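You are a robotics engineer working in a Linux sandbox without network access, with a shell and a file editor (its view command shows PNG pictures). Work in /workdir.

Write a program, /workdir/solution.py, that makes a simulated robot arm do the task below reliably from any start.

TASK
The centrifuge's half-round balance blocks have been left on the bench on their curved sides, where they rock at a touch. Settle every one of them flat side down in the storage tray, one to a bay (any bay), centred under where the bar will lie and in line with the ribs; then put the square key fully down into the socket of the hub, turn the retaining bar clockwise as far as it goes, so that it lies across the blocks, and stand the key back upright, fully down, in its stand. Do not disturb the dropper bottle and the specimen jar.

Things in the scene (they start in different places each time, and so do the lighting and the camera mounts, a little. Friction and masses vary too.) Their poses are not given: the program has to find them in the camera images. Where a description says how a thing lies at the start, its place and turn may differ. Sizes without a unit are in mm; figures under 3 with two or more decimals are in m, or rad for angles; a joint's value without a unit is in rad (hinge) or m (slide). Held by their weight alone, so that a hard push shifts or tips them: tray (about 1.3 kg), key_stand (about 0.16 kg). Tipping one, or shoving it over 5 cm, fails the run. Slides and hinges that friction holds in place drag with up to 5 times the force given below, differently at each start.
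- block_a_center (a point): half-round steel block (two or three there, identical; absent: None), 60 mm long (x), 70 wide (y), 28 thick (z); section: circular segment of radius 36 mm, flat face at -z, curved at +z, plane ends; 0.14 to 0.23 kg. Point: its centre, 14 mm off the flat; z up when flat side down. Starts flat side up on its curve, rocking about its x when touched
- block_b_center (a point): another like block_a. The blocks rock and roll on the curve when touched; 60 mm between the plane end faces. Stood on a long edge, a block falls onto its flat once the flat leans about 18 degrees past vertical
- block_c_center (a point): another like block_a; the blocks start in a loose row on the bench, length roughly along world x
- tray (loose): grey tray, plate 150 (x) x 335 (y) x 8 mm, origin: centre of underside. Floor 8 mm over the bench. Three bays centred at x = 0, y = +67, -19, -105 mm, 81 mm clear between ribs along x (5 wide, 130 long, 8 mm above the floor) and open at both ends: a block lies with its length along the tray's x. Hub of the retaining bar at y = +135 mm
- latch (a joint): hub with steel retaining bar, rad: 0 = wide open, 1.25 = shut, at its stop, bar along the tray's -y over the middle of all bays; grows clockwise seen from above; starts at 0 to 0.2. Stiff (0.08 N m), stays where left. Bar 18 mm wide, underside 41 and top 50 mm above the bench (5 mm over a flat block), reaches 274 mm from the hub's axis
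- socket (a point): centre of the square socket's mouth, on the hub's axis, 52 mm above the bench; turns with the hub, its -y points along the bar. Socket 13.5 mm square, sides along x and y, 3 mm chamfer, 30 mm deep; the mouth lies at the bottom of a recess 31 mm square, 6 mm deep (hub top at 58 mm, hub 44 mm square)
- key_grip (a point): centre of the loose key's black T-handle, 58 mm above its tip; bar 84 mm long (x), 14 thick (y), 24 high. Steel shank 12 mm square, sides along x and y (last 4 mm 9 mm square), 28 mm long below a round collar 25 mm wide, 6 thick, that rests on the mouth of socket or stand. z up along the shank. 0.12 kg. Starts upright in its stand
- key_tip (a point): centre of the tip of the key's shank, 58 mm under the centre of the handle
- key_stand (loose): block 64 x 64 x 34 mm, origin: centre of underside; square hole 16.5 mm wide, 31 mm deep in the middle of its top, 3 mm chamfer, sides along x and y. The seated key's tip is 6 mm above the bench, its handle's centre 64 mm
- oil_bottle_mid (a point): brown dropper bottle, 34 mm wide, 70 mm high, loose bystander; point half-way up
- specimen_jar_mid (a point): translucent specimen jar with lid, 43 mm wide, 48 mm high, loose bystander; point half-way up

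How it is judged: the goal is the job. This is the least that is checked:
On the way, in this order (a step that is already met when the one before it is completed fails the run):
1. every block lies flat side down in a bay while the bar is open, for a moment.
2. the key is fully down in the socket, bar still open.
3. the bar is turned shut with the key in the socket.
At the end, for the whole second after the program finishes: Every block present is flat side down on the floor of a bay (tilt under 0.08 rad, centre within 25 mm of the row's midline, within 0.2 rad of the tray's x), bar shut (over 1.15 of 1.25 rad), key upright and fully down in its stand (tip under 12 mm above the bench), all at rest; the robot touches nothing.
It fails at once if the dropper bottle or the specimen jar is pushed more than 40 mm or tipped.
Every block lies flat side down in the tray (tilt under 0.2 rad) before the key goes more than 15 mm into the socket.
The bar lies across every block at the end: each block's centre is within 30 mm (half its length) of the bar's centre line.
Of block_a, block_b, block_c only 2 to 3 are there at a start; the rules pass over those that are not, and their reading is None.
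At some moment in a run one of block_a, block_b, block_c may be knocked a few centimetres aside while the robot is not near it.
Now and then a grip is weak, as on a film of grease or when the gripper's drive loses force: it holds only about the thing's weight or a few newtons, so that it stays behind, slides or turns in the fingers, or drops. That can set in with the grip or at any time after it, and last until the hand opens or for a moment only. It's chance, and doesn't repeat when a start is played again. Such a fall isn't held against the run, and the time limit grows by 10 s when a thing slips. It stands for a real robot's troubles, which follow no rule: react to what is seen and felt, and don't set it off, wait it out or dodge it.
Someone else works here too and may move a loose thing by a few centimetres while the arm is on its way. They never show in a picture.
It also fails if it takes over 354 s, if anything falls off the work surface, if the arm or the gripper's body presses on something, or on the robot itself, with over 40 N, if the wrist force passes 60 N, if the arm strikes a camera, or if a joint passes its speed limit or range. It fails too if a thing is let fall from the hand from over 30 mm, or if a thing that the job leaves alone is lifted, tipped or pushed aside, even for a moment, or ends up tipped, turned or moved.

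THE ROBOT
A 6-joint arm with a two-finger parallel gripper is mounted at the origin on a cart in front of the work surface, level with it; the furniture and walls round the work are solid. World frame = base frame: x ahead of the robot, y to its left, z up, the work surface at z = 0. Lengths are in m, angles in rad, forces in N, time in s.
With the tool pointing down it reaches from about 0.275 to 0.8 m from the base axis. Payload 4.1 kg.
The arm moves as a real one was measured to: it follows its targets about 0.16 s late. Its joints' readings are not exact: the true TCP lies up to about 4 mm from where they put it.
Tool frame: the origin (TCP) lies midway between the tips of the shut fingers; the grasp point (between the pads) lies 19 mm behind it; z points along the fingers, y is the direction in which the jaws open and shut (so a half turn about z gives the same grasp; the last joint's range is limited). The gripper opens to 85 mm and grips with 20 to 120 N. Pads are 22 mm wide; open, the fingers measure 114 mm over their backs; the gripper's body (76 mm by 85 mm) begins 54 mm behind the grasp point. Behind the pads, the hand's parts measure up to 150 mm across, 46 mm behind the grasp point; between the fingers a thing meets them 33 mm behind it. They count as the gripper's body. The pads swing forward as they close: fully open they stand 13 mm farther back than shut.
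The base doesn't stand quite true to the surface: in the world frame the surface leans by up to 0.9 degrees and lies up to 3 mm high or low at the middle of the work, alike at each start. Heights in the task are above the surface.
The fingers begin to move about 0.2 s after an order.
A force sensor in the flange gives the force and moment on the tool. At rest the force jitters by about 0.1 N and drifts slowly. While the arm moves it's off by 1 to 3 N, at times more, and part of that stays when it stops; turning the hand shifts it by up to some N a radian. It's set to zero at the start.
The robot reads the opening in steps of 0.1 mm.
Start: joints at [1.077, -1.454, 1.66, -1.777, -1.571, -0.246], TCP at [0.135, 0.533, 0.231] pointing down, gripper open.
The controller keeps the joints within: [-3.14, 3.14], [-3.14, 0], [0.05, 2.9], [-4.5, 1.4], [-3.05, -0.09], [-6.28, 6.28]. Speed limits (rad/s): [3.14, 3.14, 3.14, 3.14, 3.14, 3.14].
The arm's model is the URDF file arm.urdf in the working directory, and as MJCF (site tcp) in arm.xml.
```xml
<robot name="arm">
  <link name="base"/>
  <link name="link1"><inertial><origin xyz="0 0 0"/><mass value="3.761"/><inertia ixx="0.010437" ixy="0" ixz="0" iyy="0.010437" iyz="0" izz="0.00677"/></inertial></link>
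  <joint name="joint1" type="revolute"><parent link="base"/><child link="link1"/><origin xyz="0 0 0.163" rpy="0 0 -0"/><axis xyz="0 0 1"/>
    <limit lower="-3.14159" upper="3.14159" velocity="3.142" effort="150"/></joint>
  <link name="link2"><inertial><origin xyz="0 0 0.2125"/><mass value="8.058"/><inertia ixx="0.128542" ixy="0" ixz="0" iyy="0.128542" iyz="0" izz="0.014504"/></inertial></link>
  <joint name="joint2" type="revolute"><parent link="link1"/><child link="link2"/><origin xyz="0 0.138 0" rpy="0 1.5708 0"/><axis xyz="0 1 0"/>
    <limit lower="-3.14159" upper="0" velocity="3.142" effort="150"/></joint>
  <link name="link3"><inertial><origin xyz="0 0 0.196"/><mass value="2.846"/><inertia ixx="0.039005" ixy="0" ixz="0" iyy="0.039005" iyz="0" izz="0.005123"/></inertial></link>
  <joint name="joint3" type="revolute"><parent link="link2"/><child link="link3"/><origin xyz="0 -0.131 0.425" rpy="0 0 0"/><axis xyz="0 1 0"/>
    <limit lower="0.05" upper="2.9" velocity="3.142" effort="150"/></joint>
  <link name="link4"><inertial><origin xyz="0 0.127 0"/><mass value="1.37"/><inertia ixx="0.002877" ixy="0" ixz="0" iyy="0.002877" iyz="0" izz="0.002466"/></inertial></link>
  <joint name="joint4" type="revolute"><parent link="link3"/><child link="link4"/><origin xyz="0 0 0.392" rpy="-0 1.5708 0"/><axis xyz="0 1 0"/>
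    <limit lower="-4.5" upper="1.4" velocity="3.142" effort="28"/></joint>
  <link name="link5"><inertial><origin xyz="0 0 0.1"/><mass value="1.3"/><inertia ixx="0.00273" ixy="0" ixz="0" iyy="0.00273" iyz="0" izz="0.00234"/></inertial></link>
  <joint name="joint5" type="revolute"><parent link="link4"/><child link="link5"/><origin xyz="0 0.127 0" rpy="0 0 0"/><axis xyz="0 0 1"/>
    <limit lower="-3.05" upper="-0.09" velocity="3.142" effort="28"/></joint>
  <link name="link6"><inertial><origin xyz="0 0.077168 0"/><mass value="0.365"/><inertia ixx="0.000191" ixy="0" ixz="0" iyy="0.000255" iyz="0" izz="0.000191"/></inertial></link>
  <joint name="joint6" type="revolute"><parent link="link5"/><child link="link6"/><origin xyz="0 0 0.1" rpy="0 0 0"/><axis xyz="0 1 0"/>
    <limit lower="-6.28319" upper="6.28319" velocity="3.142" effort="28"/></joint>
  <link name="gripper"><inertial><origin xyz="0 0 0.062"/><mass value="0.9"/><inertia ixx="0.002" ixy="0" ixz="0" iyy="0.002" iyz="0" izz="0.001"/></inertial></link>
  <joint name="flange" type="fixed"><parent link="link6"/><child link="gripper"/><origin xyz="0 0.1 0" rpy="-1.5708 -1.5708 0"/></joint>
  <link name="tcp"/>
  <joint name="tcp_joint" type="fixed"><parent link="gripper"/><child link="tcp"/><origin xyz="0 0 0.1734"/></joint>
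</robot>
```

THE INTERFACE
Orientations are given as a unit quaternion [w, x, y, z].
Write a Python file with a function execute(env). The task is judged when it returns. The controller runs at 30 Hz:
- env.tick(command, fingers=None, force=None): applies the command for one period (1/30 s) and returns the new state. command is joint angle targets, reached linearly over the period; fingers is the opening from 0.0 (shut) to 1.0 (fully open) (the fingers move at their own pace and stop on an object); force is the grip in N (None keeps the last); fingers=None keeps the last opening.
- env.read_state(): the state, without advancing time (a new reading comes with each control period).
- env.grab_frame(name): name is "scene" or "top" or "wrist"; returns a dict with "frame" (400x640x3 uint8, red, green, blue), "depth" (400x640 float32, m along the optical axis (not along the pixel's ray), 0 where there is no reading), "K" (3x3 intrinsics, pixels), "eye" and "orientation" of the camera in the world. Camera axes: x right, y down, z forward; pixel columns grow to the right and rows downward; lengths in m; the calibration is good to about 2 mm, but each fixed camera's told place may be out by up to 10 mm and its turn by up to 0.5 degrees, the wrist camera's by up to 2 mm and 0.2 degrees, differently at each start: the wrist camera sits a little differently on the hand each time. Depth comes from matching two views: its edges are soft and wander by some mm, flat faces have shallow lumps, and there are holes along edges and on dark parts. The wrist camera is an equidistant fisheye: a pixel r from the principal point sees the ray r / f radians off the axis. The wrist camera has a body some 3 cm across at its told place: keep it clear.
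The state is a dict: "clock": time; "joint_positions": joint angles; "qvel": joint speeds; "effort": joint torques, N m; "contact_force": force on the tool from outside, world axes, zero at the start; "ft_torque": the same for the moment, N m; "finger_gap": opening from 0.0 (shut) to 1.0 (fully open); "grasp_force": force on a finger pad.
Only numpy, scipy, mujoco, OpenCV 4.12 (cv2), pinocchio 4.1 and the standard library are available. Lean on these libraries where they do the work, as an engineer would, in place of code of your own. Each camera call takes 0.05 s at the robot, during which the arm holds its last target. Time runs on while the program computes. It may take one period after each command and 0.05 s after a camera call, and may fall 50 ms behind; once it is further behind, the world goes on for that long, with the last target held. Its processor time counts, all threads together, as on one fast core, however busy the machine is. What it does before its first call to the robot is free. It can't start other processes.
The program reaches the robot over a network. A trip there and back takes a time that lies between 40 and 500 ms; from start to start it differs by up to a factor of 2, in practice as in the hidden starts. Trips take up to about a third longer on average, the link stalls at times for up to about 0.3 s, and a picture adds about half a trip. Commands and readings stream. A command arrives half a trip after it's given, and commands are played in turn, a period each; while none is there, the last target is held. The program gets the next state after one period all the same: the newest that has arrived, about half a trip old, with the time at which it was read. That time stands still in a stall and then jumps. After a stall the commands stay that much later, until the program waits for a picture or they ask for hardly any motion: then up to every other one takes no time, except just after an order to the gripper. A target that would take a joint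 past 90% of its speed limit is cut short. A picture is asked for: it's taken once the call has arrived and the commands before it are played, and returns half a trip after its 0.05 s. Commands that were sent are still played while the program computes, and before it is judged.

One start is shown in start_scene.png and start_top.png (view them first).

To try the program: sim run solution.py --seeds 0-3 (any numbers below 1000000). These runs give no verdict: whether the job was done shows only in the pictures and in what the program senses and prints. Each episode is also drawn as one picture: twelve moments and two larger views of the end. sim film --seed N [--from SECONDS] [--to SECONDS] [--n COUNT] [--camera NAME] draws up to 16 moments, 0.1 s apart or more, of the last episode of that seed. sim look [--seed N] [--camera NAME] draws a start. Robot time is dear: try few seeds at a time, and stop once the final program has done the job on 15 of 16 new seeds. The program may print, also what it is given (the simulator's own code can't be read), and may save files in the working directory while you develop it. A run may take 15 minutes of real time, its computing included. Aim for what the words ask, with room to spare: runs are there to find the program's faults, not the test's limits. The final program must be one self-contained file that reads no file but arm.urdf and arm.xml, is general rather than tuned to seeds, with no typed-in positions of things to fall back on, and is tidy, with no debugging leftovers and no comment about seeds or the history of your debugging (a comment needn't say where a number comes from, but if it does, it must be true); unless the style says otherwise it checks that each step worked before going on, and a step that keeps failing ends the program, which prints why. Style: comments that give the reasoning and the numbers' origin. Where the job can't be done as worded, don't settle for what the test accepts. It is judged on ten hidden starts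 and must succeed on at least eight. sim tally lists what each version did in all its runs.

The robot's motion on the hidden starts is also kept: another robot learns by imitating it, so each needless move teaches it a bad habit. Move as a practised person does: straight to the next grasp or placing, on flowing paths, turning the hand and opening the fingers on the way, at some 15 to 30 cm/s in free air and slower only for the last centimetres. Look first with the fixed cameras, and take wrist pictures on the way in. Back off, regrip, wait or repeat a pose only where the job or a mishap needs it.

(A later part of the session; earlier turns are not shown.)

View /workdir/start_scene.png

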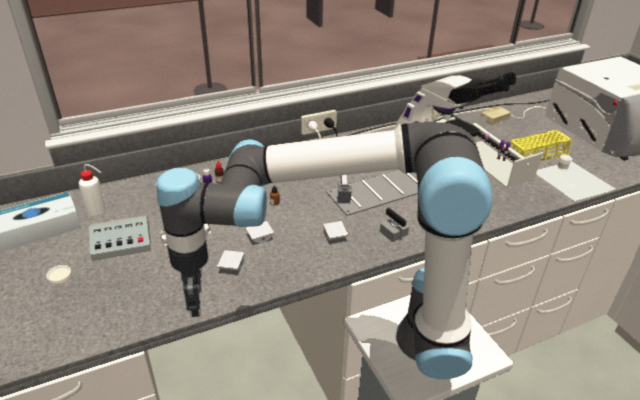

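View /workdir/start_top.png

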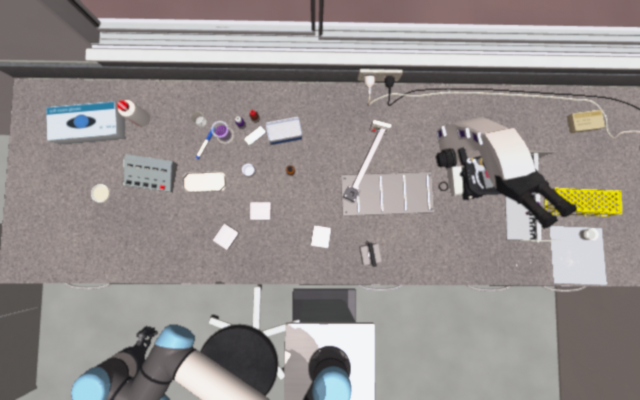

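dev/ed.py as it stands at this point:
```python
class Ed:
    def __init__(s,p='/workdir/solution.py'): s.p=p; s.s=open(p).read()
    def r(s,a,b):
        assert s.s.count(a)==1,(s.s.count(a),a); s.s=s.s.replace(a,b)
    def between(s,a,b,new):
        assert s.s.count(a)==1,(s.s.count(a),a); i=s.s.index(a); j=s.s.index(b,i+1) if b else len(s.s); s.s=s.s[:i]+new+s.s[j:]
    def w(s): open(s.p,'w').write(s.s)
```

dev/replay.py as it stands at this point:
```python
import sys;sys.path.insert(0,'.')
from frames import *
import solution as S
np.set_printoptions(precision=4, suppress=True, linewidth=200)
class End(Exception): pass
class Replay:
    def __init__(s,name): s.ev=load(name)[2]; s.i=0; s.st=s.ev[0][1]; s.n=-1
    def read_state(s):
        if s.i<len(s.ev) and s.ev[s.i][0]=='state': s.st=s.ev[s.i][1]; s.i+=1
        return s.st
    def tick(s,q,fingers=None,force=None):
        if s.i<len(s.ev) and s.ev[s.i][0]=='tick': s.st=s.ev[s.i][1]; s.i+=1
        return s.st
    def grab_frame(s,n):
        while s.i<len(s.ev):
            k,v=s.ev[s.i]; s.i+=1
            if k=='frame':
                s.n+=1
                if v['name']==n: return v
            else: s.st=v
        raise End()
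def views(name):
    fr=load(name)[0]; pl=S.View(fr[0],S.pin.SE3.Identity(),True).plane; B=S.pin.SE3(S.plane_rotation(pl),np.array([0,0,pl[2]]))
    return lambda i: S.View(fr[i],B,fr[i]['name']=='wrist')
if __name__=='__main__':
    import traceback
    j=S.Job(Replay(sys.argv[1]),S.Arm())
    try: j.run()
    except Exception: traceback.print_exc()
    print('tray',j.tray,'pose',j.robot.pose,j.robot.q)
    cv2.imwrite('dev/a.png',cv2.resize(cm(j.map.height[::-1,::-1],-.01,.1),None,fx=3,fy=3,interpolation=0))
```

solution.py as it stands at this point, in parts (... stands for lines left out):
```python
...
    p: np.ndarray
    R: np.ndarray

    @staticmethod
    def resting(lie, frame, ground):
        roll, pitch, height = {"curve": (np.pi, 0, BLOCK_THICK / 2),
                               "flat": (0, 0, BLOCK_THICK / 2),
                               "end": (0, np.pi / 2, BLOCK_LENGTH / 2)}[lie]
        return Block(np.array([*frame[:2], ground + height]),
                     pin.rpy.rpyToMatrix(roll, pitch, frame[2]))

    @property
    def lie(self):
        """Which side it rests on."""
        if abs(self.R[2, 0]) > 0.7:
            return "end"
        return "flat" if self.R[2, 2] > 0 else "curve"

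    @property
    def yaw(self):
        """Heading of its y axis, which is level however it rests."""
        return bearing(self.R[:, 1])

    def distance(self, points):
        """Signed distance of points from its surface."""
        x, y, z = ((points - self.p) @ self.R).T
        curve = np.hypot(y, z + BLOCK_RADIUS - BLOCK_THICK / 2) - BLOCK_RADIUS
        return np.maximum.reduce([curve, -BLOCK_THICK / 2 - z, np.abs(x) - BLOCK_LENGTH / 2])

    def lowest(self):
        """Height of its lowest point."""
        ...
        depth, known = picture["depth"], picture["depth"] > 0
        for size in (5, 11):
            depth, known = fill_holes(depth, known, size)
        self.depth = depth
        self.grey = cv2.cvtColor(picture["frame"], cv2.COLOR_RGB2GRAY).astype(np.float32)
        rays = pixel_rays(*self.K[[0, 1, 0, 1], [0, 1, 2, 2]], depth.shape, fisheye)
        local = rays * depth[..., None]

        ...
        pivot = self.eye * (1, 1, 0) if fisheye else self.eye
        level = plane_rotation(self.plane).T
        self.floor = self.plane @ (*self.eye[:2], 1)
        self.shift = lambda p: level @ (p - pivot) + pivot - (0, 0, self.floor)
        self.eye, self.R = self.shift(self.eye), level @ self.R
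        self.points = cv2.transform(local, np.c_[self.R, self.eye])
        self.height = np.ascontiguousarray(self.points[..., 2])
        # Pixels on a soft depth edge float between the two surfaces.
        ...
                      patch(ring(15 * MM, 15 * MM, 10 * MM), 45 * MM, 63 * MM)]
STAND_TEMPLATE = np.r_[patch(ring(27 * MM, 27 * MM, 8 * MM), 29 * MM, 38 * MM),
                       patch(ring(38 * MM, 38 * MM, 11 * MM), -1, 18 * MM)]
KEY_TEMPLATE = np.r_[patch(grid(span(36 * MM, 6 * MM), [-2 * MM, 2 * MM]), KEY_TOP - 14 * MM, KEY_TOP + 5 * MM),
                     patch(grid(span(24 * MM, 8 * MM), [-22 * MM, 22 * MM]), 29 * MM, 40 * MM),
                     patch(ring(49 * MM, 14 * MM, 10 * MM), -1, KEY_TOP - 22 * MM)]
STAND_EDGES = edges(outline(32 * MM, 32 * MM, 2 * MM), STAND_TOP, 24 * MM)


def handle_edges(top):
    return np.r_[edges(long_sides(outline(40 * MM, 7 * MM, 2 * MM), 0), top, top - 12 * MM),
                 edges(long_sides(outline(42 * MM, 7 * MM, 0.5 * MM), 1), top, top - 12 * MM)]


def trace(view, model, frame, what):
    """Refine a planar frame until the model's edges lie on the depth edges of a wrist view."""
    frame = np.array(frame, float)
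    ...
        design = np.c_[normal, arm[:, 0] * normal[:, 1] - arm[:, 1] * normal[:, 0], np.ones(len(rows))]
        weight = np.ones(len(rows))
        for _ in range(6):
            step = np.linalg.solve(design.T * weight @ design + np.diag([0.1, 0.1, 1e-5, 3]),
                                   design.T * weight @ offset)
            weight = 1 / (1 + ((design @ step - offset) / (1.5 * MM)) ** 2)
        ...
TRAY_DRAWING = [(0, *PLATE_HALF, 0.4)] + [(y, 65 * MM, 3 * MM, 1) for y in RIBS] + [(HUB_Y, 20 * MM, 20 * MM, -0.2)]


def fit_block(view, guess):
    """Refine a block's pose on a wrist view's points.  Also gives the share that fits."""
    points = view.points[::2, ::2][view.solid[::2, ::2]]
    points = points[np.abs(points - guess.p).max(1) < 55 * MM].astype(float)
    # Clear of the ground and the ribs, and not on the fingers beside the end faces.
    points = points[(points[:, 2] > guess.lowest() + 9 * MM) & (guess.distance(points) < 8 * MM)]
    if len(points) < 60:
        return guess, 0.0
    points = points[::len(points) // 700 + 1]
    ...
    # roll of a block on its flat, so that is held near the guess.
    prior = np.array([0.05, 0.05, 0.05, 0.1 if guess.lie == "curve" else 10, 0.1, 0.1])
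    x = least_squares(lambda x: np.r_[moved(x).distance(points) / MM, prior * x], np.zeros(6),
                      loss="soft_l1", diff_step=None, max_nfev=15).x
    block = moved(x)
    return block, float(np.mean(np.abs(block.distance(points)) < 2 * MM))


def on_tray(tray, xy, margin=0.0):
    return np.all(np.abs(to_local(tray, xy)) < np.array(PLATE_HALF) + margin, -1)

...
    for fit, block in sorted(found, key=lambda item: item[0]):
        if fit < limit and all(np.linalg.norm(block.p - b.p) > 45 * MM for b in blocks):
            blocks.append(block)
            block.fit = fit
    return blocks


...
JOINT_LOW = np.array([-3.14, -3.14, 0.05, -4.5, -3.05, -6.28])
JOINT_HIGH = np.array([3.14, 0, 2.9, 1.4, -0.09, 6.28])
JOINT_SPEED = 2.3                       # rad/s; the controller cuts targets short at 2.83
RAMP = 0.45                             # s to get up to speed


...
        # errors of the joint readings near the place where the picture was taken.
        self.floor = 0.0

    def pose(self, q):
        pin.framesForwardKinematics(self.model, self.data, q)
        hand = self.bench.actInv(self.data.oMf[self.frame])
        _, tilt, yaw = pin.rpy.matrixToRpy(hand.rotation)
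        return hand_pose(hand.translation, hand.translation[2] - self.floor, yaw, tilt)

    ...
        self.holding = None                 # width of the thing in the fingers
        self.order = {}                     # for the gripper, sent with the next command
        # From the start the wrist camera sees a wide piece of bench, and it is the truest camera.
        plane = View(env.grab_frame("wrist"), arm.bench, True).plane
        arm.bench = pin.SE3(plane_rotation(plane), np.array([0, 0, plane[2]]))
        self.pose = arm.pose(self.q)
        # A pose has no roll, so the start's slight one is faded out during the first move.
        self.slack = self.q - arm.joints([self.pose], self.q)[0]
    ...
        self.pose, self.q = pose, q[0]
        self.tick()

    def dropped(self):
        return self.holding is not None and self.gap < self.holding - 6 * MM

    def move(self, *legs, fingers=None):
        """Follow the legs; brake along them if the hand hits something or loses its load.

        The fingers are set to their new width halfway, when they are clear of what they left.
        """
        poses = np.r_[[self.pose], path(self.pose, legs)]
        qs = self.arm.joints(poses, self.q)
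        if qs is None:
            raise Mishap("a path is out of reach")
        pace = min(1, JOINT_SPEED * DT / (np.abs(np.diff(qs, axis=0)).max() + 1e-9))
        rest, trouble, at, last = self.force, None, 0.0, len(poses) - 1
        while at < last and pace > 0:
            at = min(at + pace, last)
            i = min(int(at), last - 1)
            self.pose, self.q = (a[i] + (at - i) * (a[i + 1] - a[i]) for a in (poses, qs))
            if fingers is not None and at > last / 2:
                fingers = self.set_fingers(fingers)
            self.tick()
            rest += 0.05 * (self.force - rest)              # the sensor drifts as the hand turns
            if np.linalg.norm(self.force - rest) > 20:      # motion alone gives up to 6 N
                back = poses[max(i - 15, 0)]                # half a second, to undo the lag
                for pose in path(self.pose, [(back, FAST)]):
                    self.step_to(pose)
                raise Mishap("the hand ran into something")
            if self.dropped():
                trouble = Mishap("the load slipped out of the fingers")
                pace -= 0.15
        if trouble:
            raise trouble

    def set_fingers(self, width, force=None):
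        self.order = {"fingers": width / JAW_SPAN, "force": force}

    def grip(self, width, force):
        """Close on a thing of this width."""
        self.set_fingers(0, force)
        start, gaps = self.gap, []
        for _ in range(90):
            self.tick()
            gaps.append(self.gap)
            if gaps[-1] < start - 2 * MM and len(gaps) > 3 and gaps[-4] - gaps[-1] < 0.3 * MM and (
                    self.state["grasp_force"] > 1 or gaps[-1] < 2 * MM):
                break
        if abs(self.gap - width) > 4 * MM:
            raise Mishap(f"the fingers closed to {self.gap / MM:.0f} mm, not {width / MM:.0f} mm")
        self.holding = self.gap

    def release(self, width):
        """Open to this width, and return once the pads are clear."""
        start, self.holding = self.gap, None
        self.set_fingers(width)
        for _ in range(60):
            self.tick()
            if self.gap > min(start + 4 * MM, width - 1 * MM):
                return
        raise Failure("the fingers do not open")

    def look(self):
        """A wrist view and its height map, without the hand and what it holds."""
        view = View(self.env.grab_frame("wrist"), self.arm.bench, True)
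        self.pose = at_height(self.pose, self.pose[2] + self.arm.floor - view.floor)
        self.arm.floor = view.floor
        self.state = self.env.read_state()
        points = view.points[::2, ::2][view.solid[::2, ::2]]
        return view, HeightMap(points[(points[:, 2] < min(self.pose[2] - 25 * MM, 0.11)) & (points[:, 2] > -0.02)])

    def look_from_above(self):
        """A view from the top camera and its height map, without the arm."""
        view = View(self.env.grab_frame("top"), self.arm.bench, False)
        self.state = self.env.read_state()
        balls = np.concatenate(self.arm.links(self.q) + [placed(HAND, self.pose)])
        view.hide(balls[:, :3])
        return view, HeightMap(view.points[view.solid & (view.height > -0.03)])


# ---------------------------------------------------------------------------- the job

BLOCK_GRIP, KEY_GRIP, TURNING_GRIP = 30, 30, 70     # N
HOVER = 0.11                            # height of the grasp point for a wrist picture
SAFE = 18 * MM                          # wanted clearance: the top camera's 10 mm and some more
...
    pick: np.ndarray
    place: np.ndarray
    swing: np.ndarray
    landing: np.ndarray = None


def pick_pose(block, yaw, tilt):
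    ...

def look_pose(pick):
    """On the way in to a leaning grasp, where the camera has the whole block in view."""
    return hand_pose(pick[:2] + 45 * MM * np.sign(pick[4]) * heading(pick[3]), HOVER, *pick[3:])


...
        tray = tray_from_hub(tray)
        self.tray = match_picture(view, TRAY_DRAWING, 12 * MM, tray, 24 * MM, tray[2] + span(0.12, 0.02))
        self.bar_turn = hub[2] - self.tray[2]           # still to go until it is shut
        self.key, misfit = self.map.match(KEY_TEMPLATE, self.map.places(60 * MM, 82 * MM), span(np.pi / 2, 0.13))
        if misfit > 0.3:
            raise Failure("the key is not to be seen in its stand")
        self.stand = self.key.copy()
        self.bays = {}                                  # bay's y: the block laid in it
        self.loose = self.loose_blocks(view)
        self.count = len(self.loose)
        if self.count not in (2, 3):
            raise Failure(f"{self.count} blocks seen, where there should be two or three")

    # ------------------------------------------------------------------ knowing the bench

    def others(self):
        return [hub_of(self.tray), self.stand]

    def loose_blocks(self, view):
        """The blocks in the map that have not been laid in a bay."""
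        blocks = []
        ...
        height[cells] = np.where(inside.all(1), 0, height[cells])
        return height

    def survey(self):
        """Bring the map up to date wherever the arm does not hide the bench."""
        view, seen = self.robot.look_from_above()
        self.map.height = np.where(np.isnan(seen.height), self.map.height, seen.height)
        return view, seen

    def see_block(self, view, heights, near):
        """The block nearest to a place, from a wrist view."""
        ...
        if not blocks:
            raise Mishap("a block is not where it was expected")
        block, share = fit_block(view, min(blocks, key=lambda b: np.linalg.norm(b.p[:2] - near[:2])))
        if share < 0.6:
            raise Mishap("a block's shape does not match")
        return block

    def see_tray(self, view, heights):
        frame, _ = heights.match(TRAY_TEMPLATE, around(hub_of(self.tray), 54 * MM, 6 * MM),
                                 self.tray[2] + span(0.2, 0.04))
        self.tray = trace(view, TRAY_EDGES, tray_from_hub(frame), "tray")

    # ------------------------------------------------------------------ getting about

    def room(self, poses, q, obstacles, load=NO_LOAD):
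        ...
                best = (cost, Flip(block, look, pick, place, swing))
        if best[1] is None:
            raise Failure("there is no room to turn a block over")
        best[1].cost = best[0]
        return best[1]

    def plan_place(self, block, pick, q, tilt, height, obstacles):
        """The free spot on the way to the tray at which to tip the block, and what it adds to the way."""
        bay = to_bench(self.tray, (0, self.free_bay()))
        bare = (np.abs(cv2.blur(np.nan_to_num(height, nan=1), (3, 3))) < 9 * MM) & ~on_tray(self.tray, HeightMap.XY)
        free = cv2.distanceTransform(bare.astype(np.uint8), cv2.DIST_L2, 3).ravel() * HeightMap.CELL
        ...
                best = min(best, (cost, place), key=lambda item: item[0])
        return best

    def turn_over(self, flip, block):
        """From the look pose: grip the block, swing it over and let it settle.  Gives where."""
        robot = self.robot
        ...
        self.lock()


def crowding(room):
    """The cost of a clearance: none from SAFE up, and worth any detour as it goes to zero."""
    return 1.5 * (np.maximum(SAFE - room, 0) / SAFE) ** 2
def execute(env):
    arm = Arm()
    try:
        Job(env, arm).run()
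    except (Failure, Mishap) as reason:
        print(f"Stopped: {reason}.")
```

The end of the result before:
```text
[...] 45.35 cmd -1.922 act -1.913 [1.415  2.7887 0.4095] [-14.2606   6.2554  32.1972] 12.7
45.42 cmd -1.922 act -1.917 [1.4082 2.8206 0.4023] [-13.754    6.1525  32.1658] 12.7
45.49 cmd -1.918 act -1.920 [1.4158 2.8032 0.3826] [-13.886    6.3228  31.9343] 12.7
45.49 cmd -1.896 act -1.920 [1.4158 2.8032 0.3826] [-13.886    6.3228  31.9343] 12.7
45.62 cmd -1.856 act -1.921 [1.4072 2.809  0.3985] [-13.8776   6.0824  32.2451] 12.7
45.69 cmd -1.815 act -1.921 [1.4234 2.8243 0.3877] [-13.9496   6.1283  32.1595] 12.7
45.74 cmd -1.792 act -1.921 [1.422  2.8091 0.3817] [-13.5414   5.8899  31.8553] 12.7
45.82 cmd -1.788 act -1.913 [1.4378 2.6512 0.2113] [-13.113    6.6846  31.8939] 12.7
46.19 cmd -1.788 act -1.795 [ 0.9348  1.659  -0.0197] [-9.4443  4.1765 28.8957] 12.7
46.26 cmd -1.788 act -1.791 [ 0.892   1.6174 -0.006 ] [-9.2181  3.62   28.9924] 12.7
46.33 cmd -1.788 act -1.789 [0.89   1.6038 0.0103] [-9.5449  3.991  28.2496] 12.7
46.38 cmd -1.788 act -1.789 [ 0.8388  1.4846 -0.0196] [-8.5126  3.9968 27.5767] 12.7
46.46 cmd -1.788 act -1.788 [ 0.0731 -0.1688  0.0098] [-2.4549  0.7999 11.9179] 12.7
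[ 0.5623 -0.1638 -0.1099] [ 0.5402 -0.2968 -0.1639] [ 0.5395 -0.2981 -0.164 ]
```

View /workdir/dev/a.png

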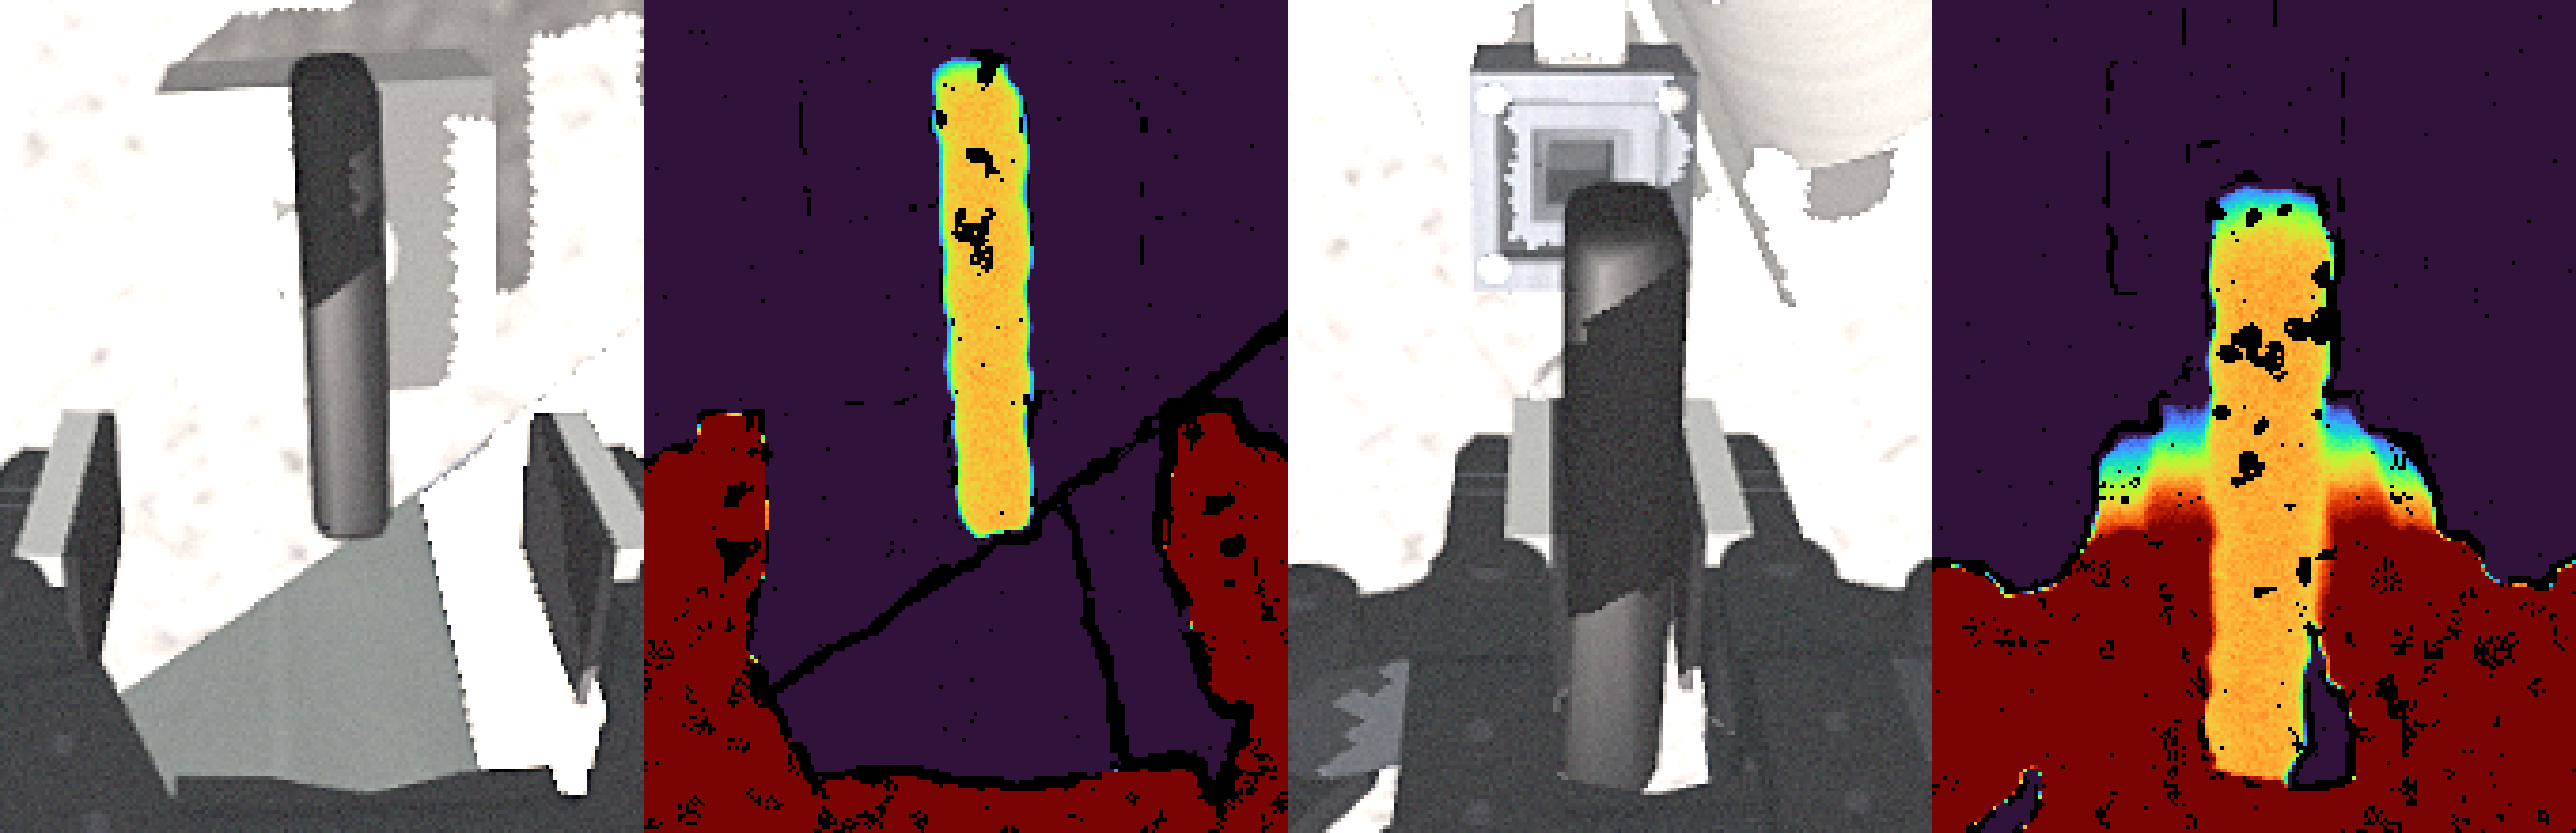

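```bash
cd /workdir; cat > dev/e3.py <<'E'
from ed import Ed
e=Ed()
# ---- perception
e.between("KEY_TEMPLATE = np.r_","\n\ndef edges",'''# A block in its bay, leaving out the strip that the bar covers.
BAY_TEMPLATE = np.r_[patch(grid(np.array([-24, -19, 19, 24]) * MM, span(16 * MM, 16 * MM)), 27 * MM, 40 * MM),
                     patch(grid(np.array([-46, -40, 40, 46]) * MM, span(16 * MM, 16 * MM)), -1, 20 * MM)]


def key_template(top):
    """The handle of an upright key."""
    return np.r_[patch(grid(span(32 * MM, 4 * MM), [-2 * MM, 2 * MM]), top - 14 * MM, top + 5 * MM),
                 patch(ring(49 * MM, 14 * MM, 8 * MM), -1, top - 22 * MM)]
''')
e.between("def handle_edges","\n\ndef trace",'''def handle_edges(top, start):
    """The handle's sides from `start` on, and its +x end: the rounded top hides the other."""
    sides = [(x, s * 7 * MM, 0, s) for s in (-1, 1) for x in np.arange(start, 34 * MM, 1 * MM)]
    end = [(42 * MM, y, 1, 0) for y in span(4 * MM, 0.5 * MM)]
    return edges(np.array(sides + end), top, top - 12 * MM)
''')
e.r("def trace(view, model, frame, what):","def trace(view, model, frame, what, may_turn=True):")
e.r("np.diag([0.1, 0.1, 1e-5, 3])","np.diag([0.1, 0.1, 1e-5 if may_turn else 1e3, 3])")
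e.r('''        self.shift = lambda p: level @ (p - pivot) + pivot - (0, 0, self.floor)
        self.eye, self.R = self.shift(self.eye), level @ self.R
''','''        self.eye, self.R = level @ (self.eye - pivot) + pivot - (0, 0, self.floor), level @ self.R
''')
e.r('''        self.depth = depth
''','''        self.depth = depth
        self.told = pin.SE3(self.R, self.eye)
''')
e.r(''', diff_step=None''','')
e.r('''            block.fit = fit
''','')
e.r('''def on_tray(''','''def fit_held_key(view, hand):
    """The middle of the handle's top in the tool's axes, and the key's tilt in the fingers."""
    pose = np.r_[hand.translation[:2], bearing(hand.rotation[:, 0])]
    points = view.points[view.solid & (np.abs(view.height - hand.translation[2]) < 30 * MM)]
    x, y = to_local(pose, points[:, :2]).T
    on = (np.abs(x) < 28 * MM) & (np.abs(y) < 3.5 * MM)
    if on.sum() < 200:
        raise Mishap("the key is not to be seen in the fingers")
    x, z = x[on], points[on, 2].astype(float)
    slope, top = least_squares(lambda line: (np.polyval(line, x) - z) / MM, [0, np.median(z)], loss="cauchy").x
    tilt = -np.arctan(slope)
    # Towards the camera the handle stands clear of the fingers.
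    model = handle_edges(top + slope * 36 * MM, 16 * MM)
    model[:, 4:] += slope * (model[:, :1] - 36 * MM)
    model[model[:, 2] == 1, 0] += 12 * MM * slope
    model[:, 0] *= np.cos(tilt)
    frame = trace(view, model, pose, "key in the fingers", may_turn=False)
    middle = np.r_[frame[:2], top + slope * to_local(pose, frame[:2])[0]]
    return hand.actInv(middle), tilt + np.arcsin(hand.rotation[2, 0])


def on_tray(''')
# ---- robot
e.r('''        plane = View(env.grab_frame("wrist"), arm.bench, True).plane
        arm.bench = pin.SE3(plane_rotation(plane), np.array([0, 0, plane[2]]))
''','''        view = View(env.grab_frame("wrist"), arm.bench, True)
        self.camera = arm.hand(self.q).actInv(view.told)
        arm.bench = pin.SE3(plane_rotation(view.plane), np.array([0, 0, view.plane[2]]))
''')
e.r('''    def pose(self, q):
        pin.framesForwardKinematics(self.model, self.data, q)
        hand = self.bench.actInv(self.data.oMf[self.frame])
''','''    def hand(self, q):
        pin.framesForwardKinematics(self.model, self.data, np.asarray(q, float))
        return self.bench.actInv(self.data.oMf[self.frame])

    def pose(self, q):
        hand = self.hand(q)
''')
e.between("    def dropped(self):","    def set_fingers",'''    def dropped(self):
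        return self.holding is not None and self.gap < self.holding - 6 * MM

    def move(self, *legs, fingers=None):
        """Follow the legs; give way if the hand hits something, brake if it loses its load.

        The fingers are set to a new width halfway, when they are clear of what they left.
        """
        poses = np.r_[[self.pose], path(self.pose, legs)]
        qs = self.arm.joints(poses, self.q)
        if qs is None:
            raise Mishap("a path is out of reach")
        pace = min(1, JOINT_SPEED * DT / (np.abs(np.diff(qs, axis=0)).max() + 1e-9))
        rest, lost, at, last = self.force, False, 0.0, len(poses) - 1
        while at < last and pace > 0:
            at = min(at + pace, last)
            i = min(int(at), last - 1)
            self.pose, self.q = (a[i] + (at - i) * (a[i + 1] - a[i]) for a in (poses, qs))
            if fingers is not None and at > last / 2:
                self.set_fingers(fingers)
                fingers = None
            self.tick()
            rest += 0.05 * (self.force - rest)              # the sensor drifts as the hand turns
            # Motion alone gives up to 6 N, and a load that is taken off is no collision.
            if np.linalg.norm(self.force - rest) > 22 and np.linalg.norm(self.force) > np.linalg.norm(rest):
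                self.give_way(self.force - rest)
                raise Mishap("the hand ran into something")
            lost = lost or self.dropped()
            pace -= 0.15 * lost
        if lost:
            raise Mishap("the load slipped out of the fingers")

    def give_way(self, push):
        """Return to where the hand was when it felt this push, and yield a little to it."""
        back = self.arm.pose(self.state["joint_positions"])
        back[3] = nearest(back[3], self.pose[3])
        back[:3] += 5 * MM * push / np.linalg.norm(push)
        for pose in np.linspace(self.pose, back, 7)[1:]:
            self.step_to(pose)

    def lower(self, z, speed, limit):
        """Go straight down to z at speed(height left), unless the push up passes `limit` first.

        Gives the height at which it did, or None.
        """
        rest = self.force[2]
        while self.pose[2] > z:
            self.step_to(at_height(self.pose, max(z, self.pose[2] - speed(self.pose[2] - z) * DT)))
            if self.dropped():
                raise Mishap("the load slipped out of the fingers")
            if self.force[2] - rest > limit:
                # Both readings are of the same moment, however late they arrive.
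                met = self.arm.pose(self.state["joint_positions"])[2] + (self.force[2] - rest) / STIFFNESS
                for pose in np.linspace(self.pose, at_height(self.pose, met), 4)[1:]:
                    self.step_to(pose)
                return met
        return None

''')
e.r("RAMP = 0.45 ","STIFFNESS = 30e3                        # N/m between the joint readings and a hard contact\nRAMP = 0.45 ")
e.between("    def grip(self","    def look(self)",'''    def grip(self, width, force):
        """Close on a thing of this width."""
        self.set_fingers(0, force)
        for _ in range(75):
            before = self.state
            self.tick()
            still = (self.state["clock"] > before["clock"]
                     and abs(self.gap - before["finger_gap"] * JAW_SPAN) < 0.3 * MM)
            if still and (self.state["grasp_force"] > 1 or self.gap < width + 2 * MM):
                break
        if abs(self.gap - width) > 4 * MM:
            raise Mishap(f"the fingers closed to {self.gap / MM:.0f} mm, not {width / MM:.0f} mm")
        self.holding = self.gap

    def start_opening(self, width):
        self.holding = None
        self.set_fingers(width)
        self.tick()

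    def await_opening(self, width):
        for _ in range(75):
            if self.gap > width:
                return
            self.tick()
        raise Failure("the fingers do not open")

''')
e.r('''        self.state = self.env.read_state()
        points =''','''        self.state = self.env.read_state()
        view.hand = pin.SE3(view.R, view.eye) * self.camera.inverse()
        points =''')
e.r("(points[:, 2] < min(self.pose[2] - 25 * MM, 0.11))","(points[:, 2] < self.pose[2] - 22 * MM)")
e.between("BLOCK_GRIP, KEY_GRIP","SAFE = ",'''# Grips, N.  The light ones let a thing slide in the pads before the wrist is overloaded;
# the bar may need 0.4 N m, which pries at the 22 mm pads with 18 N.
SWING_GRIP, LIGHT_GRIP, TURNING_GRIP = 30, 20, 70
HOVER = 0.09                            # height of the grasp point for a wrist picture of a block
''')
e.r("    landing: np.ndarray = None\n","")
e.r("45 * MM * np.sign(pick[4])","35 * MM * np.sign(pick[4])")
e.r("self.map.match(KEY_TEMPLATE,","self.map.match(key_template(KEY_TOP),")
e.between("        self.stand = self.key.copy()","        self.count =",'''        self.stand = self.key.copy()
        self.key_top = KEY_TOP                          # tells the stand from the socket
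        self.key_held = self.shut = False
        self.aside = self.robot.pose                    # here the arm hides nothing from above
        self.bays = set()                               # those that hold a block
        self.loose = self.loose_blocks(view)
''')
e.between("    def loose_blocks","    def paint",'''    def bay(self, y):
        return to_bench(self.tray, (0, y))

    def is_laid(self, block):
        return any(np.linalg.norm(block.p[:2] - self.bay(y)) < 45 * MM for y in self.bays)

    def loose_blocks(self, view):
        """The blocks in the map that have not been laid in a bay."""
        blocks = []
        for block in find_blocks(self.map, self.tray, self.others(), limit=0.33):
            if block.lie != "end":
                # From above a flat cannot be told from a curve; the wrist camera will tell.
                frame = match_picture(view, BLOCK_DRAWING, block.p[2] + BLOCK_THICK / 2, block.p,
                                      12 * MM, span(np.pi / 2, 0.08))
                block = Block.resting("curve", frame, block.lowest())
            if not self.is_laid(block):
                blocks.append(block)
        return blocks

''')
e.between("    def paint","    def survey",'''    @staticmethod
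    def paint(height, block, margin, level):
        """Set a map's height over a block's outline."""
        cells = np.abs(HeightMap.XY - block.p[:2]).max(-1) < 70 * MM
        local = to_local(np.r_[block.p[:2], block.yaw], HeightMap.XY[cells])
        inside = np.all(np.abs(local) < np.array([BLOCK_WIDTH, BLOCK_LENGTH]) / 2 + margin, 1)
        height[cells] = np.where(inside, level, height[cells])
        return height

    def height_without(self, block):
        """The map with this block, and its soft edges, taken out."""
        return self.paint(self.map.height.copy(), block, 15 * MM, 0)

    def forget(self, block):
        self.map.height = self.height_without(block)
        self.loose = [other for other in self.loose if other is not block]

    def note(self, block):
        """Put a block seen by the wrist camera in place of the nearest known one."""
        old = min(self.loose, key=lambda other: np.linalg.norm(other.p - block.p), default=None)
        if old is not None and len(self.loose) + len(self.bays) >= self.count:
            self.forget(old)
        self.loose.append(block)
        self.paint(self.map.height, block, 0, 2 * block.p[2] - block.lowest())

''')
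e.r('''        return view, seen
''','''        return view
''')
e.r('''        if share < 0.6:
            raise Mishap("a block's shape does not match")
        return block
''','''        if share < 0.6:
            raise Mishap("a block's shape does not match")
        self.note(block)
        return block
''')
e.r('''    # ------------------------------------------------------------------ getting about''','''    def check_bays(self, heights):
        """See that the laid blocks, as far as they are in this map, have stayed in their bays."""
        for y in list(self.bays):
            misfit = heights.misfit(BAY_TEMPLATE, self.bay(y)[None], [self.tray[2]])[0, 0]
            print("bay", y, misfit)
            if misfit > UNSEEN + 0.05:
                self.bays.remove(y)
                raise Mishap("a block has left its place in the tray")

    # ------------------------------------------------------------------ getting about''')
e.r("        bay = to_bench(self.tray, (0, self.free_bay()))","        bay = self.bay(self.free_bay())")
e.r("        best[1].cost = best[0]\n","        print('plan', best[0], best[1].pick, best[1].place)\n")
e.between("    def turn_over","def crowding",'''    def turn_over(self):
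        """Turn one loose block over on the bench.  Gives the place where it lies on its flat."""
        robot, flip = self.robot, self.plan_flip(self.loose)
        for _ in range(3):
            self.go(flip.look, rise=0.07, fingers=JAW_SPAN)
            expected, block = flip.block, self.see_block(*robot.look(), flip.block.p)
            print("seen", block.lie, block.p - expected.p, wrap(block.yaw - expected.yaw, np.pi), block.R[2])
            if block.lie == "flat":
                return block.p[:2]
            if (block.lie != expected.lie or np.linalg.norm(block.p - expected.p) > 18 * MM
                    or abs(wrap(block.yaw - expected.yaw, np.pi)) > 0.2):
                flip = self.plan_flip([block])              # it has been moved
            pick = pick_pose(block, *flip.pick[3:])
            if np.abs(pick - robot.pose)[3:].max() < 0.7:
                break
        else:
            raise Mishap("a block looks different from every side")
        place = place_pose(block, pick, flip.place, *flip.place[3:])
        # The open fingers have 12 mm to either side, so any larger correction is made above the block.
        sideways = np.linalg.norm(look_pose(pick)[:2] - robot.pose[:2]) + 0.04 * abs(pick[3] - robot.pose[3])
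        above = [((look_pose(pick) * 2 + pick) / 3, NEAR)] * bool(sideways > 15 * MM)
        robot.move(*above, (pick, NEAR))
        robot.grip(BLOCK_WIDTH if block.lie == "end" else BLOCK_LENGTH, SWING_GRIP)
        self.forget(block)
        self.go(place, block_spheres(block, pick), rise=pick[2] + 45 * MM, descend=place[2] + 30 * MM)
        held = robot.gap
        robot.start_opening(JAW_SPAN)
        robot.await_opening(held + 4 * MM)
        # Its edge skids back as it settles, so that it ends up about under the grasp point.
        return place[:2]

    def lay_in_bay(self, block):
        """From above a block that lies on its flat: grip it and lay it in the next bay."""
        robot, bay = self.robot, self.free_bay()
        grasp = hand_pose(block.p, block.p[2] + TOP_GRASP, nearest(block.yaw, robot.pose[3], np.pi))
        sideways = np.linalg.norm(grasp[:2] - robot.pose[:2]) + 0.04 * abs(grasp[3] - robot.pose[3])
        above = [(at_height(grasp, grasp[2] + 50 * MM), NEAR)] * bool(sideways > 12 * MM)
        robot.move(*above, (grasp, NEAR))
        robot.grip(BLOCK_LENGTH, LIGHT_GRIP)
        self.forget(block)
        yaw = nearest(self.tray[2] + np.pi / 2, grasp[3], np.pi)
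        self.go(hand_pose(self.bay(bay), HOVER + 5 * MM, yaw), block_spheres(block, grasp), rise=0.07)

        # One picture shows the tray, and whether the block has shifted in the fingers.
        view, heights = robot.look()
        self.see_tray(view, heights)
        now = np.r_[view.hand.translation, nearest(bearing(view.hand.rotation[:, 0]), yaw), 0]
        expected = block.carried(grasp, now)
        held, share = fit_block(view, expected, between_fingers=True)
        print("held", to_local(np.r_[expected.p[:2], yaw], held.p[:2]), held.p[2] - expected.p[2], share)
        if share < 0.6 or robot.dropped():
            raise Mishap("the block has shifted in the fingers")
        place = hand_pose((0, 0), 0, nearest(self.tray[2] + np.pi / 2, yaw, np.pi))
        place[:3] = np.r_[self.bay(bay), PLATE_TOP + BLOCK_THICK / 2 + 0.5 * MM] - held.carried(now, place).p
        above = [(at_height(place, place[2] + 50 * MM), NEAR)] * bool(np.linalg.norm(place[:2] - now[:2]) > 15 * MM)
        robot.move(*above, (place, NEAR))

        # The fingers take 0.3 s to let go, which is time for a picture from above.
        robot.start_opening(78 * MM)
        more = len(self.bays) + 1 < self.count
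        top = self.survey() if more else None
        robot.await_opening(70 * MM)
        view, _ = robot.look()
        self.tray = trace(view, TRAY_EDGES, self.tray, "tray")
        block, share = fit_block(view, held.carried(now, place), between_fingers=True)
        print("laid", to_local(self.tray, block.p[:2]) - (0, bay), block.p[2], wrap(block.yaw - self.tray[2] - np.pi / 2, np.pi), share)
        self.paint(self.map.height, block, 0, PLATE_TOP + BLOCK_THICK)
        if share < 0.6 or self.bay_of(block) != bay:
            raise Mishap("the block does not sit right in its bay")
        self.bays.add(bay)
        if more:
            self.loose = self.loose_blocks(top)

    def bay_of(self, block):
        """The bay in which a block lies flat, centred and straight, if any."""
        x, y = to_local(self.tray, block.p[:2])
        bay = min(BAYS, key=lambda middle: abs(middle - y))
        # The ribs leave 5.5 mm to either side; with an edge on one, its middle is 4 mm high.
        good = (block.lie == "flat" and abs(x) < 8 * MM and abs(y - bay) < 6.5 * MM
                and abs(block.p[2] - PLATE_TOP - BLOCK_THICK / 2) < 2 * MM
                and abs(wrap(block.yaw - self.tray[2] - np.pi / 2, np.pi)) < 0.08)
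        return bay if good else None

    def settle_one(self):
        """Bring one loose block into the tray."""
        robot = self.robot
        if not self.loose:
            raise Mishap("a block is missing")
        flat = [block for block in self.loose if block.lie == "flat"]
        if flat:
            near, yaw = flat[0].p[:2], nearest(flat[0].yaw, np.pi / 2, np.pi)
        else:
            near, yaw = self.turn_over(), robot.pose[3]
        self.go(hand_pose(near, HOVER, yaw), fingers=JAW_SPAN)
        view, heights = robot.look()
        if on_tray(self.tray, near, 30 * MM):
            self.see_tray(view, heights)
        block = self.see_block(view, heights, near)
        print("landed", block.lie, block.p[:2] - near, block.p[2], wrap(block.yaw - yaw, np.pi))
        if block.lie != "flat":
            raise Mishap("the block does not lie on its flat")
        if self.bay_of(block) is None:
            self.lay_in_bay(block)
        else:
            self.bays.add(self.bay_of(block))
            self.loose = [other for other in self.loose if other is not block]

    # ------------------------------------------------------------------ the key

    def take_key(self):
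        """Grip the handle, in the stand or, after a slip, in the socket."""
        robot, top = self.robot, self.key_top
        in_stand = top == KEY_TOP
        # With the camera outwards it looks back over whatever the hand comes to next.
        yaw = nearest(self.key[2], bearing(self.key) if in_stand else robot.pose[3], np.pi)
        self.go(hand_pose(self.key, top + 40 * MM, yaw), rise=0.07, fingers=55 * MM)
        view, heights = robot.look()
        key, misfit = heights.match(key_template(top), around(self.key, 60 * MM, 4 * MM), yaw + span(1.5, 0.1))
        print("key", misfit, key - self.key)
        if misfit > 0.25:
            raise Mishap("the key does not stand where it was left")
        self.key = trace(view, handle_edges(top, -32 * MM), key, "key")
        if in_stand:
            self.see_stand(view, heights, self.key)
        grasp = hand_pose(self.key, top - KEY_GRASP, self.key[2])
        sideways = np.linalg.norm(grasp[:2] - robot.pose[:2]) + 0.02 * abs(grasp[3] - robot.pose[3])
        above = [(at_height(grasp, top + 30 * MM), NEAR)] * bool(sideways > 14 * MM)
        robot.move(*above, (grasp, NEAR))
        robot.grip(14 * MM, LIGHT_GRIP)
        self.key_held = True
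        self.in_hand = (np.array([0, 0, -KEY_GRASP]), 0.0)

    def see_stand(self, view, heights, near):
        stand, misfit = heights.match(STAND_TEMPLATE, around(near, 54 * MM, 6 * MM), near[2] + span(0.8, 0.1))
        print("stand", misfit, stand - near)
        if misfit > 0.4:
            raise Mishap("the stand is not where it was")
        self.stand = trace(view, STAND_EDGES, stand, "stand")

    def key_pose(self, xy, top, yaw):
        """The hand's pose that holds the key upright, with the top of its handle here."""
        middle, tilt = self.in_hand
        pose = hand_pose(xy, top, yaw, -tilt)
        pose[:3] -= hand_rotation(pose) @ middle
        return pose

    def carry_key(self, frame, rim):
        """Carry the key to a square hole, and take a picture of both.  Gives it and the hand's yaw."""
        robot = self.robot
        yaw = nearest(frame[2], robot.pose[3], np.pi / 2)
        # Straight above the hole the handle would hide it, so stop 20 mm short.
        hover = hand_pose(frame[:2] - 20 * MM * heading(yaw), rim + KEY_LENGTH - KEY_GRASP + 25 * MM, yaw)
        self.go(hover, KEY_SPHERES, rise=self.key_top + KEY_SHANK + 35 * MM)
        view, heights = robot.look()
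        if robot.dropped():
            raise Mishap("the load slipped out of the fingers")
        middle, tilt = fit_held_key(view, view.hand)
        print("in hand", middle, tilt)
        self.in_hand = (middle, tilt if abs(tilt) > 0.025 else 0.0)     # less is the depth's lumps
        return view, heights, yaw

    def seat_key(self, frame, mouth, yaw):
        """Put the key down a square hole until its collar is felt on the mouth."""
        robot, top = self.robot, mouth - KEY_SHANK + KEY_LENGTH
        seat = self.key_pose(frame, top, nearest(frame[2], yaw, np.pi / 2))
        robot.move((at_height(seat, seat[2] + KEY_SHANK + 14 * MM), NEAR),
                   (at_height(seat, seat[2] + KEY_SHANK + 1 * MM), NEAR / 2))
        self.key, self.key_top = np.r_[frame[:2], seat[3]], top

        # A contact is felt about 0.4 s late and grows by 12 N a mm.  So go slowly past the chamfers,
        # and slower still onto the collar; in between nothing can be met.
        met = robot.lower(seat[2] - 3 * MM,
                          lambda left: np.interp(left / MM, [4, 8, 19, 22], [5, 32, 32, 12]) * MM, 8)
        print("seated", met and met - seat[2], robot.pose[2] - seat[2], robot.force)
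        if met is not None and met > seat[2] + 2 * MM:
            raise Mishap("the key does not go down the hole")
        if met is None:                                     # the last readings are still on their way
            robot.move((seat, NEAR))

    def insert_key(self):
        view, heights, yaw = self.carry_key(np.r_[hub_of(self.tray), self.tray[2] + self.bar_turn], HUB_TOP)
        self.see_tray(view, heights)
        self.check_bays(heights)
        self.seat_key(self.see_bar(view, heights), SOCKET_MOUTH, yaw)

    def see_bar(self, view, heights):
        """The hub's frame, and from it the turn that the bar has still to go."""
        hub, _ = heights.match(HUB_TEMPLATE, hub_of(self.tray)[None], self.tray[2] + 0.6 + span(0.8, 0.04))
        hub = trace(view, HUB_EDGES, np.r_[hub_of(self.tray), hub[2]], "hub")
        self.bar_turn = hub[2] - self.tray[2]
        print("hub", hub[:2] - hub_of(self.tray), self.bar_turn)
        return hub

    def turn_bar(self):
        """Turn the key clockwise until the stop is felt, then see that the bar is shut."""
        robot = self.robot
        robot.set_fingers(0, TURNING_GRIP)
        axis, start = self.key[:2], robot.pose
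        top = (start[:3] + hand_rotation(start) @ self.in_hand[0])[2]
        square = nearest(self.tray[2], start[3] - self.bar_turn, np.pi / 2)     # the shut socket's yaw
        # The key takes up its play, and the pads twist by up to 0.12 rad, before the stop is met.
        earliest, latest = square - KEY_PLAY, square - KEY_PLAY - 0.3
        yaw, rate, torques, felt = start[3], 0.0, [], False
        while yaw > latest and not felt:
            rate = min(rate + 3 * DT, 1.1, np.sqrt(0.16 ** 2 + 2 * 2.5 * max(yaw - earliest - 0.03, 0)))
            yaw -= rate * DT
            robot.step_to(self.key_pose(axis, top, yaw))
            reached = nearest(self.arm.pose(robot.state["joint_positions"])[3], yaw)
            torque = robot.state["ft_torque"][2]
            if earliest + 0.02 < reached < start[3] - KEY_PLAY - 0.15:
                torques.append(torque)                      # the hinge's own drag
            felt = torque > (np.median(torques) + 0.2 if torques else 0.65)
            if abs(robot.gap - robot.holding) > 4 * MM:
                break                                       # the key is turning in the fingers
        print("turned", felt, yaw - earliest, reached - earliest, np.median(torques), torque)
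        # Back to the middle of the play, so that the key comes out freely.
        robot.set_fingers(0, LIGHT_GRIP)
        robot.move((self.key_pose(axis, top, max(yaw, square - KEY_PLAY / 2)), NEAR))
        self.key[2] = robot.pose[3]
        view, heights = robot.look()
        self.tray = trace(view, TRAY_EDGES, self.tray, "tray")
        self.see_bar(view, heights)
        self.shut = self.bar_turn < (0.04 if felt else 0.02)
        if not self.shut:
            self.let_go_of_key()
            raise Mishap("the bar is not shut")

    def let_go_of_key(self):
        self.key_held = False
        self.robot.start_opening(45 * MM)
        self.robot.await_opening(30 * MM)

    def stow_key(self):
        """Stand the key in its stand, let go and draw back."""
        robot = self.robot
        view, heights, yaw = self.carry_key(self.stand, STAND_TOP)
        self.see_stand(view, heights, self.stand)
        self.seat_key(self.stand, STAND_TOP, yaw)
        self.let_go_of_key()
        robot.move((at_height(robot.pose, KEY_TOP + 50 * MM), FAST))
        view, heights = robot.look()
        tops = heights.at(to_bench(self.key, grid(span(24 * MM, 4 * MM), [0])))
        print("stowed", tops)
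        if not np.mean(np.abs(tops - KEY_TOP) < 3 * MM) > 0.6:
            raise Mishap("the key does not stand right in its stand")

    # ------------------------------------------------------------------ the whole

    def regroup(self):
        """After a mishap: free the hand, raise it, and find out again where the blocks are."""
        robot = self.robot
        robot.wait(0.5)                                     # for late readings, and things to settle
        pinched = robot.gap > 3 * MM and robot.state["grasp_force"] > 1
        self.key_held = self.key_held and robot.gap > 8 * MM
        if not self.key_held:
            if pinched:
                hand = placed(HAND, robot.pose)
                robot.holding = None
                robot.lower(robot.pose[2] - np.min(hand[:, 2] - hand[:, 3]) + 8 * MM, lambda left: 20 * MM, 5)
            width = min(robot.gap + 18 * MM, JAW_SPAN) if pinched else robot.gap
            robot.start_opening(width)
            robot.await_opening(width - 2 * MM)
        high = at_height(robot.pose, max(robot.pose[2], 0.15))
        robot.move((high, FAST), (hand_pose(high, high[2], high[3]), FAST))
        if len(self.bays) == self.count:
            return

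        known, self.loose = self.loose, []
        from_above = self.loose_blocks(self.survey())
        view, heights = robot.look()
        close_up = [fit_block(view, block) for block in find_blocks(heights, self.tray, self.others())]
        for block, share in close_up:
            if share > 0.6 and not self.is_laid(block) and len(self.loose) + len(self.bays) < self.count:
                self.note(block)
        for attempt in ("here", "aside"):
            for block in from_above:
                if (len(self.loose) + len(self.bays) < self.count
                        and all(np.linalg.norm(block.p - other.p) > 45 * MM for other in self.loose)):
                    # One in a new place may lie any way up; taken as flat, it gets a look from above first.
                    if all(np.linalg.norm(block.p - old.p) > 25 * MM or old.lie == "flat" for old in known):
                        block = Block.resting("flat", np.r_[block.p[:2], block.yaw - np.pi / 2], block.lowest())
                    self.loose.append(block)
            if len(self.loose) + len(self.bays) == self.count:
                return
            if attempt == "here":
                self.go(self.aside, KEY_SPHERES if self.key_held else NO_LOAD)
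                from_above = self.loose_blocks(self.survey())
        raise Failure("a block cannot be found")

    def work(self):
        """Do whatever is still to do."""
        if len(self.bays) < self.count and self.key_held:
            self.stow_key()
        while len(self.bays) < self.count:
            self.settle_one()
        if not self.key_held:
            self.take_key()
        if not self.shut:
            if self.key_top == KEY_TOP or self.robot.pose[2] > self.key_top:
                self.insert_key()
            self.turn_bar()
        self.stow_key()

    def run(self):
        for attempt in range(8):
            try:
                if attempt:
                    self.regroup()
                return self.work()
            except Mishap as mishap:
                print(f"Mishap: {mishap}.")
        raise Failure("too many mishaps")


''')
e.r("def fit_block(view, guess):","def fit_block(view, guess, between_fingers=False):")
e.r('''    # Clear of the ground and the ribs, and not on the fingers beside the end faces.
    points = points[(points[:, 2] > guess.lowest() + 9 * MM) & (guess.distance(points) < 8 * MM)]
''','''    points = points[(points[:, 2] > guess.lowest() + 9 * MM) & (guess.distance(points) < 8 * MM)]  # no ribs
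    if between_fingers:
        points = points[np.abs((points - guess.p) @ guess.R[:, 0]) < 25 * MM]
''')
e.r('''        Job(env, arm).run()
''','''        Job(env, arm).run()
        print("Done: the blocks lie in the tray, the bar is shut and the key is in its stand.")
''')
e.w()
E
python3 dev/e3.py; cat > dev/t4.py <<'E'
from replay import *
fr,ticks,ev=load('2');arm=S.Arm();V=views('2')
v=S.View(fr[0],arm.bench,True);cam=arm.hand(ev[0][1]['joint_positions']).actInv(v.told)
for i in (12,13):
    v=V(i);print(S.fit_held_key(v,S.pin.SE3(v.R,v.eye)*cam.inverse()))
for q,f,fo,s in ticks:
    if 41.5<s['clock']<42.1: print('%.2f cmd %.2f act %.2f'%(s['clock'],arm.pose(q)[2]*1e3,arm.pose(s['joint_positions'])[2]*1e3),s['contact_force'])
E
python3 dev/t4.py
```

```text
(array([-0.0017,  0.0007, -0.0071]), np.float64(-0.007441914319242418))
(array([-0.0018,  0.0008, -0.0071]), np.float64(-0.009124028728052954))
41.52 cmd 90.33 act 94.26 [ 1.1684 -2.4022  0.0968]
41.56 cmd 89.93 act 93.76 [ 1.4044 -2.3273 -0.0236]
41.58 cmd 89.53 act 93.46 [ 1.4943 -1.6922 -0.1809]
41.62 cmd 89.53 act 92.98 [ 1.4306 -1.9615  0.0978]
41.65 cmd 89.53 act 92.67 [ 0.9663 -1.7811 -0.0504]
41.68 cmd 89.53 act 92.27 [ 0.9987 -1.6268  0.4327]
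41.73 cmd 89.53 act 91.92 [-2.1929 -0.2084 10.4531]
41.75 cmd 89.53 act 91.85 [-4.8791  1.2403 15.2831]
41.79 cmd 89.53 act 91.75 [-7.5361  2.2772 21.7341]
41.83 cmd 89.53 act 91.71 [-8.1422  2.1859 23.8458]
41.85 cmd 89.53 act 91.69 [-8.1498  2.0698 25.0228]
41.88 cmd 89.53 act 91.68 [-8.8609  1.717  25.6321]
41.92 cmd 89.53 act 91.67 [-8.7776  2.6308 27.1242]
41.96 cmd 89.53 act 91.67 [-9.2518  2.3056 27.2229]
41.99 cmd 89.53 act 91.65 [-9.098   2.7852 27.6669]
42.02 cmd 89.53 act 91.66 [-9.1692  2.7652 27.6263]
42.04 cmd 89.53 act 91.65 [-8.9469  2.6627 27.9915]
42.08 cmd 89.53 act 91.66 [-9.0712  2.4449 27.9108]
```

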